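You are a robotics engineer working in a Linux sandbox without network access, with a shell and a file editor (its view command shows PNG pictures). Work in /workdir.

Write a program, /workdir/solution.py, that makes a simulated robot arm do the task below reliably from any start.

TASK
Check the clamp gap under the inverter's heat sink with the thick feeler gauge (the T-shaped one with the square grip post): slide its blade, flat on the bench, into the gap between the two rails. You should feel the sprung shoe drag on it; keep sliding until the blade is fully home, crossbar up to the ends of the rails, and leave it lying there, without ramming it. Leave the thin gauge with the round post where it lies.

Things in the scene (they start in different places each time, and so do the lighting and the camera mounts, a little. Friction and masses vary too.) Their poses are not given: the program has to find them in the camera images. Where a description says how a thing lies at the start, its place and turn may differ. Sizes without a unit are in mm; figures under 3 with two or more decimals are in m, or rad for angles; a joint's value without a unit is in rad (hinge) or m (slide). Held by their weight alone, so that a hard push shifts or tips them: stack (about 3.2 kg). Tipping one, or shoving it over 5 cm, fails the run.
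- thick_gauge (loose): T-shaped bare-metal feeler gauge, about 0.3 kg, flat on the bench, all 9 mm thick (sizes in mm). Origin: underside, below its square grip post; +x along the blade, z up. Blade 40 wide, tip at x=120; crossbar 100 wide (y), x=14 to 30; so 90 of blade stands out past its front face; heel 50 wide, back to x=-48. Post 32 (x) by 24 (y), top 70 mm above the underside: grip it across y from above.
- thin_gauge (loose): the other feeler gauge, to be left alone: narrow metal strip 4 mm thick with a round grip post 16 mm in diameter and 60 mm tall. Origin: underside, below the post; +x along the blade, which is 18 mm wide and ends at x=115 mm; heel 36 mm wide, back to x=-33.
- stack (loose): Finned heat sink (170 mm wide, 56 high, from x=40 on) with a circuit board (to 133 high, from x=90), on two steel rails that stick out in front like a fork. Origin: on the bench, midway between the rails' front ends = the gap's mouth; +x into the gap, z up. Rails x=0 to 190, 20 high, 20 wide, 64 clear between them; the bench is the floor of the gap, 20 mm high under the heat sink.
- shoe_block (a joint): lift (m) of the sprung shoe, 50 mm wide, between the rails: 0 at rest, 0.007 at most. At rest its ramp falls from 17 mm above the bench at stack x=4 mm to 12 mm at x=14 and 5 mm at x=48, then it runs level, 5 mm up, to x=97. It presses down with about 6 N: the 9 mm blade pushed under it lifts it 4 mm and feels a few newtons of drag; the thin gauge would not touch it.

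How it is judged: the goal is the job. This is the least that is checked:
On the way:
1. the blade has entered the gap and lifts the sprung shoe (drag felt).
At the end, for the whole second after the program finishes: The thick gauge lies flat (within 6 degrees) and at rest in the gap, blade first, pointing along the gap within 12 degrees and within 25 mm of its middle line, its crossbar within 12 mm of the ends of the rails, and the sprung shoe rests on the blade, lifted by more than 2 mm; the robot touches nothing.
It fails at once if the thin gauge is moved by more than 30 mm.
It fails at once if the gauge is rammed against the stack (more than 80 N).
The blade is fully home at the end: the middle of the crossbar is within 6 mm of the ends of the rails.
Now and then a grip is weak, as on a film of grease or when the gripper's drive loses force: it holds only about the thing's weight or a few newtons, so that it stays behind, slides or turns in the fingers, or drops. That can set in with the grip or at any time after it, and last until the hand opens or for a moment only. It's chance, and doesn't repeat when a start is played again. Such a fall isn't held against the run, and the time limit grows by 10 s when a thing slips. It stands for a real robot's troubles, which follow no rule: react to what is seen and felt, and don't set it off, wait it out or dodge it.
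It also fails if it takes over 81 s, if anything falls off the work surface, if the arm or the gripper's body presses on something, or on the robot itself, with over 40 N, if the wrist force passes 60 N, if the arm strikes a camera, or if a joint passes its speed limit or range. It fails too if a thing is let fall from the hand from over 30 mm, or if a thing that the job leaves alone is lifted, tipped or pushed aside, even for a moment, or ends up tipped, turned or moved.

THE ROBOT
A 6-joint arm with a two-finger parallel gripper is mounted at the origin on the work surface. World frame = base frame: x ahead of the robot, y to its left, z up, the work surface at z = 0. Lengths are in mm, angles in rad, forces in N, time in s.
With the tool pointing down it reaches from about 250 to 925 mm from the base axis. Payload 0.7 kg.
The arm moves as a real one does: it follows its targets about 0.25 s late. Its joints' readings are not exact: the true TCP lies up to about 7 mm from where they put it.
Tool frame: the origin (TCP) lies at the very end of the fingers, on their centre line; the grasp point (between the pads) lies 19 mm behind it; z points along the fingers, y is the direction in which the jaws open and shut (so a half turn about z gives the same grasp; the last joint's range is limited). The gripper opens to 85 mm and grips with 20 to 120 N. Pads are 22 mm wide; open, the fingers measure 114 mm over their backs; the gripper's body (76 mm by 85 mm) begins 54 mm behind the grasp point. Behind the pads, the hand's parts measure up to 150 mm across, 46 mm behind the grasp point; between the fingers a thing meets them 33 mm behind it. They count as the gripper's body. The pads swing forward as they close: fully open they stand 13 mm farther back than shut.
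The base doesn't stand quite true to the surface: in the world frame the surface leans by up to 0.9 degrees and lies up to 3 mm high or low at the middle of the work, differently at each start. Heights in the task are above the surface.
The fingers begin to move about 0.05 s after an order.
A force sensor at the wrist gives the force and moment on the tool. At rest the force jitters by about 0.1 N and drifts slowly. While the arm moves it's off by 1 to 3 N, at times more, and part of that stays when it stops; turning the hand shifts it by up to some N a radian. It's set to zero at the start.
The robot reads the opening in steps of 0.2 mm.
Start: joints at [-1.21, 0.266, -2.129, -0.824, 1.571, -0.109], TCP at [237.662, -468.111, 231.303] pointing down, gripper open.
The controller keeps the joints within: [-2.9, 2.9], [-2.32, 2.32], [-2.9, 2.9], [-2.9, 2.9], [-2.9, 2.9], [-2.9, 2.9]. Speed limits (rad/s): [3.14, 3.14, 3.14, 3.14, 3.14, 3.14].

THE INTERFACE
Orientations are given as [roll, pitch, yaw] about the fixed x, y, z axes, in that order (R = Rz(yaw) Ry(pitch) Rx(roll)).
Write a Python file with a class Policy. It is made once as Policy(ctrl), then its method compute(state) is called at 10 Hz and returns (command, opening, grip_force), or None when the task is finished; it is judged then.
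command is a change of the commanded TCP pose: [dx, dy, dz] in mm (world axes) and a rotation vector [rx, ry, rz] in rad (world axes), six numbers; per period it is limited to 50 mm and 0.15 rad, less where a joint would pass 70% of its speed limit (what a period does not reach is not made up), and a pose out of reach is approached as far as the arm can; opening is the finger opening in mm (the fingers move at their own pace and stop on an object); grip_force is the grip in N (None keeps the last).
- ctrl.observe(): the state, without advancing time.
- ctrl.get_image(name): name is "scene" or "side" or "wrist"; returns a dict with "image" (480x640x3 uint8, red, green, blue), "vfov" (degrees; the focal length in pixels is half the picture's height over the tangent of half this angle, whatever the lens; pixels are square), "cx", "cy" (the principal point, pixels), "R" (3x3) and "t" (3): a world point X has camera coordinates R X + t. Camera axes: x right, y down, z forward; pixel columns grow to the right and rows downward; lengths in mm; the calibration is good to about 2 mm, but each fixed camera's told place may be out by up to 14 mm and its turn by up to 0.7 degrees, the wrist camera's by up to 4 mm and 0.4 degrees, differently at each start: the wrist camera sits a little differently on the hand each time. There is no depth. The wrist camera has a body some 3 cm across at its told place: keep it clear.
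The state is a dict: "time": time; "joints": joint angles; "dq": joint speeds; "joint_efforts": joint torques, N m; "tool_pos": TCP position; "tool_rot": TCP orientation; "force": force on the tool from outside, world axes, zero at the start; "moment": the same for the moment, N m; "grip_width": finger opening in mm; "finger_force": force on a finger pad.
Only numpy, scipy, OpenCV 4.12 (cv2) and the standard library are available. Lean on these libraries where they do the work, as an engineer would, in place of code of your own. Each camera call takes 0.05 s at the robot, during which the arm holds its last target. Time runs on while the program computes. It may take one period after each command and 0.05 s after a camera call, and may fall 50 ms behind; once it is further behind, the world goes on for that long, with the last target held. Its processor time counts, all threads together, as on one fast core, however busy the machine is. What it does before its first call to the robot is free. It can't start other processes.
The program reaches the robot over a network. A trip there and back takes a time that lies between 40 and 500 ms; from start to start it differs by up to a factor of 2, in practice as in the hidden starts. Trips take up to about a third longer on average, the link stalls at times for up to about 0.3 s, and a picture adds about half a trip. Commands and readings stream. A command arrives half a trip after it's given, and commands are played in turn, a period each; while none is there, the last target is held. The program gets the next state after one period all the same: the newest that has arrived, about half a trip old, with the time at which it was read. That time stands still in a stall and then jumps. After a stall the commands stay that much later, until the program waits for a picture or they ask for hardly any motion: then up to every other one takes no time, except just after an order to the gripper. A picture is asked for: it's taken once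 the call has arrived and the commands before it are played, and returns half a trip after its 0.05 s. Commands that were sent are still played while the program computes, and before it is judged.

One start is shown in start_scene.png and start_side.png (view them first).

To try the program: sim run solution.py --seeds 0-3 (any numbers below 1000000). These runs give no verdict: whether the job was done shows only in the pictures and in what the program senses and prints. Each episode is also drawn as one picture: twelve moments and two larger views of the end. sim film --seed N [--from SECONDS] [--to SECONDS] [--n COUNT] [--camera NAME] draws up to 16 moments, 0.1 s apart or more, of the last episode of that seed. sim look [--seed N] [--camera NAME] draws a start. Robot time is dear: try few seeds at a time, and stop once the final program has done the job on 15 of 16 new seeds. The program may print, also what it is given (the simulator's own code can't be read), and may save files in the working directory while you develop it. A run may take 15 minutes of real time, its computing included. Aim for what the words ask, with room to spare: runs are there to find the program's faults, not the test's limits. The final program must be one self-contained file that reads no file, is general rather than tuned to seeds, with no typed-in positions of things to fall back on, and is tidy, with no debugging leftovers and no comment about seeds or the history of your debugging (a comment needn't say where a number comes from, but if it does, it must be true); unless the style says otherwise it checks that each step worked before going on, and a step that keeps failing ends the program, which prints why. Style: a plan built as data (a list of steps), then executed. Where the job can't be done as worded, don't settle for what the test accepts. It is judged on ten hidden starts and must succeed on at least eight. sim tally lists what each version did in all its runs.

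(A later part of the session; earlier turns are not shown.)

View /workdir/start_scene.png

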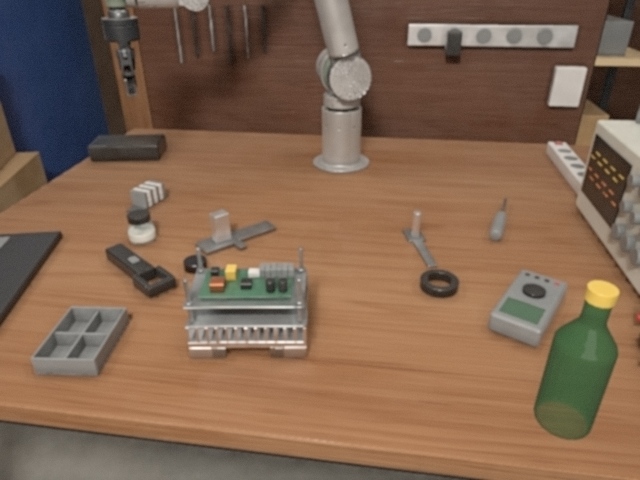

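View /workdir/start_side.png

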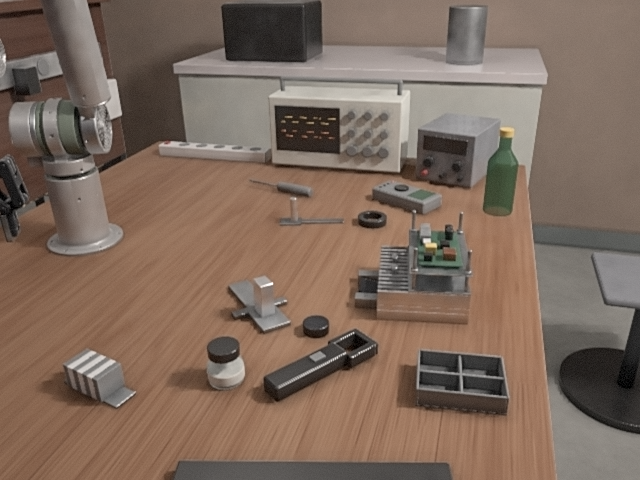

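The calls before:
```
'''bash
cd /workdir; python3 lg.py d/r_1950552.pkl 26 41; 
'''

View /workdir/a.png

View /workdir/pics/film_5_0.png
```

```text
26.09 [522.71 -30.1  124.38] lead [-21.85   7.33 -74.9 ] F [-1.07 -0.5  -0.02] M [0.   0.05 0.  ] w 58.1 ff 0 dq 0.539
26.19 [512.83 -28.43 115.33] lead [-11.97   5.66 -76.71] F [-1.77 -0.05 -0.78] M [0.   0.07 0.  ] w 58.1 ff 0 dq 0.381
26.28 [508.07 -27.62 109.5 ] lead [ -7.22   4.85 -78.11] F [-1.17  0.37  0.03] M [0.01 0.05 0.  ] w 58.1 ff 0 dq 0.300
26.38 [505.52 -27.14 102.53] lead [ -4.66   4.37 -74.76] F [-0.99 -0.98  0.3 ] M [-0.02  0.04  0.01] w 58.1 ff 0 dq 0.312
26.48 [503.89 -26.44  93.39] lead [ -3.04   3.67 -65.61] F [-0.64  0.04  0.45] M [0.   0.04 0.01] w 58.1 ff 0 dq 0.315
26.58 [503.43 -26.24  83.85] lead [ -2.58   3.47 -56.08] F [-0.85 -0.25  0.25] M [-0.    0.03  0.  ] w 58.1 ff 0 dq 0.332
26.69 [503.25 -26.18  72.75] lead [ -2.4    3.41 -44.98] F [-0.8   0.49  0.13] M [0.   0.03 0.01] w 58.1 ff 0 dq 0.340
26.79 [503.19 -26.15  62.1 ] lead [ -2.33   3.38 -34.33] F [-1.32  0.06 -0.14] M [-0.01  0.02  0.  ] w 58.1 ff 0 dq 0.338
26.88 [503.09 -26.14  52.4 ] lead [ -2.24   3.37 -24.63] F [-1.17  0.17 -0.13] M [-0.    0.03  0.01] w 58.1 ff 0 dq 0.302
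26.92 [503.02 -26.13  49.09] lead [ -2.17   3.36 -21.32] F [-0.65  0.29 -0.26] M [-0.    0.02  0.  ] w 58.1 ff 0 dq 0.289
26.92 [503.02 -26.13  49.09] lead [ -2.17   3.36 -21.32] F [-0.65  0.29 -0.26] M [-0.    0.02  0.  ] w 58.1 ff 0 dq 0.289
27.16 [501.44 -24.24  32.3 ] lead [-0.59  1.47 -4.53] F [-0.79 -0.29 -0.19] M [0.   0.02 0.  ] w 58.1 ff 0 dq 0.092
27.27 [501.3 -23.6  30.1] lead [-0.45  0.83 -2.33] F [-0.56  0.18  0.06] M [0.01 0.02 0.  ] w 58.1 ff 0 dq 0.038
27.37 [501.26 -23.29  29.3 ] lead [-0.41  0.52 -1.53] F [-0.48 -0.03 -0.19] M [-0.01  0.02  0.  ] w 58.1 ff 0 dq 0.019
27.48 [501.2  -23.12  28.86] lead [-0.34  0.35 -1.09] F [-0.74  0.11  0.22] M [-0.    0.02  0.  ] w 58.1 ff 0 dq 0.008
27.57 [501.13 -23.05  28.64] lead [-0.28  0.29 -0.87] F [-0.59  0.15  0.1 ] M [-0.    0.02  0.01] w 58.1 ff 0 dq 0.005
27.69 [501.08 -23.03  28.48] lead [-0.22  0.27 -0.71] F [-0.46  0.06 -0.06] M [-0.    0.03  0.01] w 58.1 ff 0 dq 0.002
27.77 [501.05 -23.04  28.42] lead [-0.19  0.27 -0.65] F [-0.47  0.21  0.13] M [0.   0.03 0.01] w 58.1 ff 0 dq 0.001
27.85 [501.01 -23.03  28.35] lead [-0.15  0.26 -0.58] F [-0.86  0.06  0.07] M [0.   0.02 0.01] w 58.1 ff 0 dq 0.003
27.94 [501.01 -23.04  28.32] lead [-0.15  0.27 -0.55] F [-0.6  -0.19 -0.1 ] M [-0.    0.02  0.01] w 55.5 ff 0 dq 0.002
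28.08 [500.99 -23.02  28.3 ] lead [-0.14  0.25 -0.53] F [-0.35  0.04 -0.05] M [-0.    0.02  0.01] w 34.8 ff 0 dq 0.003
28.20 [501.3  -22.99  28.55] lead [-0.45  0.22 -0.78] F [-1.04 -0.56  0.14] M [-0.06  0.1  -0.  ] w 23.3 ff 70 dq 0.011
28.28 [501.32 -22.99  28.53] lead [-0.46  0.22 -0.76] F [-0.75  0.29  0.99] M [0.22 0.02 0.01] w 23.3 ff 71 dq 0.002
28.39 [501.33 -22.99  28.54] lead [-0.47  0.22 -0.77] F [-0.64  0.26  0.71] M [0.21 0.02 0.01] w 23.3 ff 71 dq 0.001
-- slide
28.42 [501.32 -22.97  28.54] lead [ 2.02 -0.02 -0.78] F [-0.73  0.43  1.03] M [0.21 0.01 0.01] w 23.3 ff 71 dq 0.002
29.39 [501.29 -22.98  28.51] lead [ 4.55 -0.23 -0.74] F [ 0.41 -0.22  3.25] M [ 0.18 -0.17 -0.01] w 23.3 ff 71 dq 0.001
29.46 [501.29 -22.99  28.52] lead [ 5.09 -0.27 -0.72] F [ 0.28 -0.09  3.56] M [ 0.17 -0.18 -0.01] w 23.3 ff 71 dq 0.002
29.58 [501.3  -22.98  28.52] lead [ 7.52 -0.83 -0.7 ] F [ 0.45 -0.24  3.6 ] M [ 0.18 -0.17 -0.01] w 23.3 ff 71 dq 0.003
29.66 [501.3  -22.99  28.53] lead [ 9.96 -1.37 -0.69] F [ 0.55 -0.47  3.48] M [ 0.18 -0.17 -0.02] w 23.3 ff 71 dq 0.002
29.79 [501.3  -22.99  28.52] lead [12.4  -1.92 -0.67] F [ 0.33 -0.28  3.34] M [ 0.17 -0.18 -0.02] w 23.3 ff 71 dq 0.001
29.88 [501.27 -22.99  28.51] lead [14.86 -2.48 -0.6 ] F [ 1.19 -0.59  6.15] M [ 0.14 -0.32 -0.03] w 23.3 ff 71 dq 0.004
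29.98 [501.26 -23.01  28.44] lead [17.32 -3.01 -0.39] F [-4.39 -1.09 17.62] M [0.33 0.53 0.  ] w 23.3 ff 73 dq 0.028
30.09 [502.42 -23.16  28.43] lead [18.6  -3.41 -0.23] F [-5.31  0.55 20.12] M [0.68 0.66 0.05] w 23.3 ff 73 dq 0.044
30.15 [503.19 -23.27  28.42] lead [19.65 -3.71 -0.06] F [-5.49  0.52 19.56] M [0.68 0.61 0.05] w 23.3 ff 73 dq 0.047
30.15 [503.19 -23.27  28.42] lead [19.65 -3.71  0.09] F [-5.49  0.52 19.56] M [0.68 0.61 0.05] w 23.3 ff 73 dq 0.047
30.38 [507.27 -23.95  28.42] lead [18.01 -3.58  0.22] F [-3.67  0.61 13.04] M [0.54 0.28 0.05] w 23.3 ff 73 dq 0.069
30.46 [509.   -24.23  28.42] lead [18.72 -3.85  0.32] F [-3.19  0.16 10.45] M [0.46 0.11 0.04] w 23.3 ff 72 dq 0.073
30.59 [511.45 -24.64  28.44] lead [18.71 -4.    0.36] F [-2.53  0.23  7.18] M [ 0.31 -0.    0.04] w 23.3 ff 71 dq 0.045
30.69 [512.83 -24.87  28.41] lead [19.54 -4.26  0.47] F [-3.26  0.09  8.74] M [0.38 0.03 0.04] w 23.3 ff 71 dq 0.044
30.79 [514.45 -25.13  28.42] lead [19.52 -4.37  0.54] F [-3.19  0.51  8.23] M [0.35 0.   0.04] w 23.3 ff 71 dq 0.057
30.84 [515.37 -25.27  28.41] lead [19.5  -4.43  0.62] F [-2.85  0.32  7.67] M [ 0.32 -0.03  0.04] w 23.3 ff 71 dq 0.061
30.99 [518.25 -25.74  28.43] lead [19.06 -4.51  0.65] F [-2.79  0.16  6.39] M [ 0.22 -0.09  0.03] w 23.3 ff 71 dq 0.071
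31.08 [520.13 -26.06  28.44] lead [19.44 -4.7   0.68] F [-2.59  0.04  5.11] M [ 0.17 -0.12  0.03] w 23.3 ff 71 dq 0.068
31.17 [522.05 -26.37  28.46] lead [19.41 -4.82  0.69] F [-2.54  0.19  4.25] M [ 0.13 -0.16  0.03] w 23.3 ff 71 dq 0.082
31.29 [525.91 -27.06  28.49] lead [17.99 -4.68  0.65] F [-1.84  0.48  1.39] M [ 0.07 -0.14  0.02] w 23.3 ff 71 dq 0.087
31.34 [527.36 -27.31  28.49] lead [18.98 -4.98  0.65] F [-1.85 -0.    1.28] M [ 0.05 -0.13  0.02] w 23.3 ff 71 dq 0.082
31.48 [530.62 -27.83  28.53] lead [18.15 -5.01  0.58] F [-1.21  0.17 -0.61] M [ 0.   -0.09  0.  ] w 23.3 ff 70 dq 0.060
31.58 [532.61 -28.16  28.63] lead [18.61 -5.24  0.44] F [-1.3   0.12 -1.92] M [ 0.02 -0.01  0.01] w 23.3 ff 70 dq 0.052
31.66 [534.04 -28.39  28.71] lead [19.23 -5.47  0.3 ] F [-0.94  0.22 -2.65] M [0.02 0.05 0.01] w 23.3 ff 70 dq 0.060
31.78 [536.75 -28.94  28.86] lead [18.96 -5.47  0.09] F [-0.57  0.22 -3.41] M [0.02 0.1  0.  ] w 23.3 ff 70 dq 0.065
31.82 [537.51 -29.25  28.95] lead [19.26 -5.4  -0.07] F [-0.4   0.12 -3.05] M [0.02 0.1  0.01] w 23.3 ff 70 dq 0.064
31.82 [537.51 -29.25  28.95] lead [19.26 -5.4  -0.13] F [-0.4   0.12 -3.05] M [0.02 0.1  0.01] w 23.3 ff 70 dq 0.064
32.09 [543.43 -31.71  28.99] lead [15.77 -3.49 -0.25] F [-1.32  0.31 -5.12] M [0.12 0.43 0.01] w 23.3 ff 70 dq 0.068
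32.20 [545.67 -32.33  28.91] lead [15.97 -3.42 -0.23] F [-4.12  0.84 -3.2 ] M [0.31 0.82 0.02] w 23.3 ff 70 dq 0.071
32.27 [547.5  -32.79  28.97] lead [16.58 -3.51 -0.36] F [-4.04  0.76 -4.24] M [0.31 0.86 0.01] w 23.3 ff 70 dq 0.065
32.39 [549.8  -33.35  28.99] lead [16.72 -3.5  -0.45] F [-4.    1.09 -4.24] M [0.32 0.94 0.01] w 23.3 ff 70 dq 0.056
32.47 [551.32 -33.71  29.  ] lead [17.63 -3.7  -0.54] F [-4.23  0.81 -4.59] M [0.33 0.98 0.02] w 23.3 ff 70 dq 0.062
32.59 [553.87 -34.32  29.01] lead [17.52 -3.64 -0.64] F [-4.14  0.39 -5.17] M [0.33 1.02 0.01] w 23.3 ff 70 dq 0.056
32.67 [555.41 -34.64  28.99] lead [18.42 -3.86 -0.71] F [-4.05  0.61 -5.31] M [0.33 1.06 0.01] w 23.3 ff 70 dq 0.056
32.76 [557.13 -35.04  28.98] lead [19.14 -4.02 -0.78] F [-4.16  0.79 -5.01] M [0.34 1.08 0.01] w 23.3 ff 70 dq 0.062
32.89 [560.12 -35.68  28.96] lead [18.59 -3.93 -0.85] F [-4.23  0.66 -5.54] M [0.35 1.13 0.01] w 23.3 ff 70 dq 0.070
32.98 [561.76 -36.05  28.74] lead [19.39 -4.11 -0.67] F [-9.04  1.64 -1.77] M [ 0.45  1.64 -0.03] w 23.3 ff 70 dq 0.057
33.08 [564.   -36.42  28.82] lead [19.54 -4.28 -0.82] F [-7.31  1.36 -3.08] M [ 0.41  1.55 -0.04] w 23.3 ff 70 dq 0.075
33.19 [566.88 -36.94  28.76] lead [19.1  -4.32 -0.81] F [-7.08  1.7  -2.76] M [ 0.45  1.55 -0.03] w 23.3 ff 70 dq 0.073
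33.27 [568.73 -37.47  28.73] lead [19.53 -4.3  -0.84] F [-6.92  1.65 -2.95] M [0.49 1.51 0.02] w 23.3 ff 70 dq 0.075
33.38 [571.34 -38.11  28.68] lead [19.36 -4.21 -0.84] F [-7.47  1.81 -2.63] M [0.49 1.49 0.02] w 23.3 ff 70 dq 0.069
33.49 [574.13 -38.76  28.62] lead [19.01 -4.11 -0.84] F [-7.63  2.02 -2.62] M [0.47 1.5  0.02] w 23.3 ff 70 dq 0.075
33.59 [576.55 -39.31  28.56] lead [19.02 -4.11 -0.83] F [-7.42  1.74 -2.5 ] M [0.46 1.49 0.02] w 23.3 ff 70 dq 0.076
33.67 [578.6  -39.78  28.54] lead [17.16 -3.68 -0.86] F [-7.36  1.59 -2.31] M [0.47 1.48 0.02] w 23.3 ff 70 dq 0.074
33.77 [580.84 -40.29  28.52] lead [14.92 -3.18 -0.89] F [-7.29  1.58 -2.56] M [0.47 1.48 0.02] w 23.3 ff 70 dq 0.075
33.89 [583.78 -40.95  28.47] lead [11.99 -2.52 -0.89] F [-7.53  1.26 -1.9 ] M [0.46 1.48 0.02] w 23.3 ff 70 dq 0.069
33.98 [585.8  -41.41  28.42] lead [ 9.97 -2.06 -0.88] F [-7.72  1.53 -1.97] M [0.46 1.48 0.02] w 23.3 ff 70 dq 0.070
34.08 [587.93 -41.89  28.4 ] lead [ 7.83 -1.58 -0.91] F [-7.79  1.73 -2.05] M [0.46 1.47 0.02] w 23.3 ff 70 dq 0.071
34.17 [590.33 -42.43  28.37] lead [ 5.43 -1.04 -0.93] F [-7.93  1.45 -1.79] M [0.46 1.47 0.01] w 23.3 ff 70 dq 0.074
34.27 [592.68 -42.97  28.36] lead [ 3.08 -0.49 -0.96] F [-7.11  1.31 -2.29] M [0.45 1.41 0.02] w 23.3 ff 70 dq 0.064
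34.40 [594.48 -43.38  28.3 ] lead [ 1.29 -0.09 -0.95] F [-7.16  1.42 -2.33] M [0.45 1.41 0.02] w 23.3 ff 70 dq 0.025
34.44 [594.82 -43.45  28.3 ] lead [ 0.95 -0.01 -1.  ] F [-7.4   1.33 -2.06] M [0.45 1.42 0.01] w 23.3 ff 70 dq 0.022
-- seat
34.58 [595.37 -43.58  28.24] lead [ 0.78  0.03 -0.99] F [-7.65  1.3  -1.84] M [0.45 1.43 0.02] w 23.3 ff 70 dq 0.005
35.39 [595.75 -43.68  28.12] lead [ 0.79  0.03 -0.9 ] F [-8.28  1.53 -0.58] M [0.46 1.43 0.01] w 23.3 ff 70 dq 0.001
35.50 [595.75 -43.66  28.12] lead [ 1.19 -0.07 -0.92] F [-8.19  1.5  -0.27] M [0.45 1.43 0.01] w 23.3 ff 70 dq 0.002
35.58 [595.75 -43.65  28.12] lead [ 1.58 -0.17 -0.95] F [-8.17  1.51 -0.21] M [0.46 1.44 0.01] w 23.3 ff 70 dq 0.002
35.67 [595.75 -43.66  28.12] lead [ 1.97 -0.24 -0.98] F [-8.3   1.46 -0.2 ] M [0.46 1.43 0.01] w 23.3 ff 70 dq 0.001
35.79 [595.76 -43.65  28.13] lead [ 2.35 -0.34 -1.01] F [-8.26  1.78 -0.28] M [0.45 1.43 0.01] w 23.3 ff 70 dq 0.001
35.88 [595.75 -43.66  28.12] lead [ 2.47 -0.35 -1.03] F [-8.3   1.39 -0.64] M [0.45 1.44 0.01] w 23.3 ff 70 dq 0.001
35.99 [595.88 -43.68  28.18] lead [ 2.47 -0.36 -1.13] F [-7.94  1.4  -1.25] M [ 0.44  1.44 -0.  ] w 23.3 ff 70 dq 0.011
36.08 [596.25 -43.75  28.1 ] lead [ 2.47 -0.38 -1.08] F [-8.09  1.4  -0.55] M [ 0.43  1.43 -0.  ] w 23.3 ff 70 dq 0.011
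36.16 [596.59 -43.79  28.1 ] lead [ 2.46 -0.41 -1.11] F [-8.09  1.41 -0.77] M [ 0.43  1.43 -0.01] w 23.3 ff 70 dq 0.013
36.27 [597.03 -43.88  28.09] lead [ 2.42 -0.41 -1.13] F [-7.96  1.46 -0.45] M [ 0.43  1.44 -0.02] w 23.3 ff 70 dq 0.013
36.38 [597.45 -43.97  28.07] lead [ 2.39 -0.41 -1.14] F [-8.18  1.33 -0.87] M [ 0.42  1.44 -0.01] w 23.3 ff 70 dq 0.014
36.50 [597.89 -44.03  28.06] lead [ 2.33 -0.44 -1.16] F [-8.    1.46 -0.53] M [ 0.42  1.44 -0.01] w 23.3 ff 70 dq 0.009
36.57 [598.09 -44.05  28.07] lead [ 2.45 -0.48 -1.19] F [-8.25  1.47 -0.42] M [ 0.42  1.45 -0.02] w 23.3 ff 70 dq 0.008
36.67 [598.33 -44.11  28.06] lead [ 2.45 -0.48 -1.21] F [-8.11  1.35 -0.19] M [ 0.44  1.47 -0.01] w 23.3 ff 70 dq 0.007
36.79 [598.64 -44.16  28.04] lead [ 2.45 -0.5  -1.22] F [-8.27  1.53 -0.16] M [ 0.44  1.48 -0.01] w 23.3 ff 70 dq 0.008
36.88 [598.92 -44.2   28.05] lead [ 2.45 -0.52 -1.25] F [-8.62  1.19 -0.1 ] M [ 0.45  1.48 -0.02] w 23.3 ff 70 dq 0.010
36.98 [599.29 -44.28  28.03] lead [ 2.44 -0.53 -1.25] F [-8.16  1.66  0.25] M [ 0.46  1.49 -0.01] w 23.3 ff 70 dq 0.012
37.09 [599.73 -44.35  28.03] lead [ 2.4  -0.54 -1.27] F [-8.34  1.41  0.21] M [ 0.46  1.49 -0.02] w 23.3 ff 70 dq 0.011
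37.14 [599.93 -44.37  28.04] lead [ 2.43 -0.58 -1.29] F [-8.44  1.29  0.46] M [ 0.46  1.49 -0.01] w 23.3 ff 70 dq 0.012
37.28 [600.47 -44.46  28.02] lead [ 2.28 -0.57 -1.3 ] F [-8.37  1.32  0.25] M [ 0.47  1.5  -0.02] w 23.3 ff 70 dq 0.012
37.37 [600.73 -44.53  28.  ] lead [ 2.41 -0.6  -1.3 ] F [-8.49  1.27  0.72] M [ 0.48  1.51 -0.02] w 23.3 ff 70 dq 0.010
37.48 [601.09 -44.56  28.  ] lead [ 2.41 -0.65 -1.31] F [-8.44  1.16  0.59] M [0.52 1.51 0.01] w 23.3 ff 71 dq 0.007
37.56 [601.33 -44.6   28.01] lead [ 2.41 -0.65 -1.33] F [-8.36  1.52  0.72] M [0.53 1.52 0.01] w 23.3 ff 71 dq 0.009
37.68 [601.73 -44.69  27.99] lead [ 2.4  -0.66 -1.32] F [-8.58  1.39  0.76] M [0.54 1.52 0.02] w 23.3 ff 71 dq 0.011
37.78 [602.1  -44.74  28.  ] lead [ 2.4  -0.69 -1.34] F [-8.43  1.29  0.83] M [0.56 1.52 0.03] w 23.3 ff 71 dq 0.010
37.89 [602.46 -44.8   27.99] lead [ 2.4  -0.71 -1.34] F [-8.36  1.49  1.19] M [0.56 1.54 0.03] w 23.3 ff 71 dq 0.010
37.97 [602.72 -44.85  27.98] lead [ 2.38 -0.72 -1.35] F [-8.74  1.41  0.96] M [0.57 1.54 0.03] w 23.3 ff 71 dq 0.010
38.06 [603.07 -44.9   27.98] lead [ 2.04 -0.67 -1.36] F [-8.66  1.92  0.82] M [0.58 1.55 0.04] w 23.3 ff 71 dq 0.011
38.17 [603.5  -44.97  27.97] lead [ 1.6  -0.59 -1.36] F [-8.5   1.27  1.03] M [0.59 1.54 0.04] w 23.3 ff 71 dq 0.010
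38.29 [603.87 -45.03  27.97] lead [ 1.23 -0.53 -1.37] F [-8.4   1.8   1.14] M [0.59 1.54 0.04] w 23.3 ff 71 dq 0.009
38.38 [604.18 -45.08  27.96] lead [ 0.92 -0.48 -1.37] F [-8.29  1.27  1.23] M [0.6  1.54 0.05] w 23.3 ff 71 dq 0.010
38.49 [604.57 -45.14  27.95] lead [ 0.53 -0.42 -1.37] F [-8.43  1.64  1.31] M [0.6  1.54 0.05] w 23.3 ff 71 dq 0.011
38.54 [604.76 -45.19  27.97] lead [ 0.34 -0.38 -1.39] F [-8.22  1.5   1.12] M [0.61 1.54 0.05] w 23.3 ff 71 dq 0.011
38.67 [605.16 -45.25  27.96] lead [-0.06 -0.32 -1.39] F [-8.54  1.61  1.12] M [0.61 1.55 0.06] w 23.3 ff 71 dq 0.008
-- end of the stroke reached
-- leave
38.80 [605.42 -45.29  27.94] lead [-0.32 -0.27 -1.37] F [-8.38  1.71  1.32] M [0.61 1.55 0.05] w 23.3 ff 71 dq 0.003
38.88 [605.5  -45.32  27.95] lead [-0.4  -0.25 -1.38] F [-8.47  1.73  1.25] M [0.62 1.55 0.06] w 23.3 ff 71 dq 0.001
38.97 [605.55 -45.34  27.96] lead [-0.45 -0.22 -1.39] F [-8.43  1.73  1.29] M [0.63 1.56 0.06] w 23.3 ff 71 dq 0.002
39.04 [605.58 -45.31  27.95] lead [-0.48 -0.25 -1.38] F [-8.42  1.84  1.15] M [0.63 1.56 0.06] w 23.3 ff 71 dq 0.002
39.17 [605.6  -45.32  27.96] lead [-0.5  -0.24 -1.39] F [-8.48  1.73  1.43] M [0.63 1.57 0.05] w 23.3 ff 71 dq 0.001
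39.29 [605.6  -45.33  27.95] lead [-0.5  -0.23 -1.38] F [-8.63  1.6   1.45] M [0.63 1.58 0.06] w 23.3 ff 71 dq 0.003
39.37 [606.69 -45.75  28.48] lead [-1.59  0.19 -1.91] F [-0.84  0.07 -0.13] M [0.   0.03 0.  ] w 30.3 ff 0 dq 0.043
39.49 [607.42 -46.42  28.88] lead [-2.32  0.86 -2.32] F [-0.58 -0.03  0.26] M [-0.    0.02  0.  ] w 49.0 ff 0 dq 0.007
39.58 [607.41 -46.51  28.87] lead [-2.31  0.94  4.13] F [-0.82  0.11  0.24] M [0.01 0.02 0.  ] w 57.9 ff 0 dq 0.004
39.70 [607.23 -46.5   28.38] lead [-2.13  0.93 17.49] F [-0.59 -0.01  0.25] M [0.   0.02 0.  ] w 57.9 ff 0 dq 0.005
39.77 [607.17 -46.5   28.23] lead [-2.07  0.93 36.94] F [-0.79  0.11  0.12] M [0.   0.02 0.  ] w 57.9 ff 0 dq 0.002
39.89 [607.13 -46.48  28.11] lead [-2.03  0.92 56.36] F [-0.76  0.11  0.27] M [0.01 0.02 0.  ] w 57.9 ff 0 dq 0.002
39.99 [607.12 -46.48  28.1 ] lead [-2.01  0.92 69.24] F [-0.4   0.03  0.17] M [0.   0.02 0.  ] w 57.9 ff 0 dq 0.002
40.08 [606.76 -46.41  27.93] lead [-1.66  0.85 75.84] F [-0.84 -0.04  0.07] M [0.   0.02 0.01] w 57.9 ff 0 dq 0.014
-- sight the result
40.19 [605.89 -46.27  27.43] lead [-7.93  2.26 85.51] F [-0.3   0.03  0.42] M [0.   0.03 0.01] w 57.9 ff 0 dq 0.040
40.29 [604.07 -45.97  26.88] lead [-20.4    5.06 104.39] F [-0.94  0.42 -0.93] M [0.01 0.02 0.  ] w 57.9 ff 0 dq 0.134
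40.38 [603.5  -45.86  31.89] lead [-34.12   8.06 117.71] F [-0.98  0.13 -0.61] M [0.   0.03 0.  ] w 57.9 ff 0 dq 0.224
40.45 [603.76 -45.91  41.25] lead [-41.52   9.66 117.52] F [-0.36  0.   -0.76] M [-0.    0.01  0.01] w 57.9 ff 0 dq 0.331
40.58 [603.3  -45.82  61.07] lead [-41.06   9.57  97.7 ] F [-0.23  0.14  0.26] M [0.   0.01 0.01] w 57.9 ff 0 dq 0.378
40.68 [602.01 -45.59  77.25] lead [-39.77   9.34  81.52] F [-0.28 -0.96  0.3 ] M [-0.    0.03  0.  ] w 57.9 ff 0 dq 0.330
40.76 [602.02 -45.59  86.78] lead [-39.78   9.34  71.99] F [-0.38  0.04  0.48] M [-0.    0.02  0.01] w 63.8 ff 0 dq 0.267
40.89 [601.36 -45.51 102.75] lead [-39.12   9.26  56.02] F [ 0.05 -0.05 -0.15] M [-0.01 -0.03  0.01] w 82.0 ff 0 dq 0.308
40.98 [596.98 -44.74 114.75] lead [-34.74   8.49  44.02] F [ 0.18 -0.94 -0.31] M [-0.01 -0.02 -0.  ] w 84.9 ff 0 dq 0.413
```

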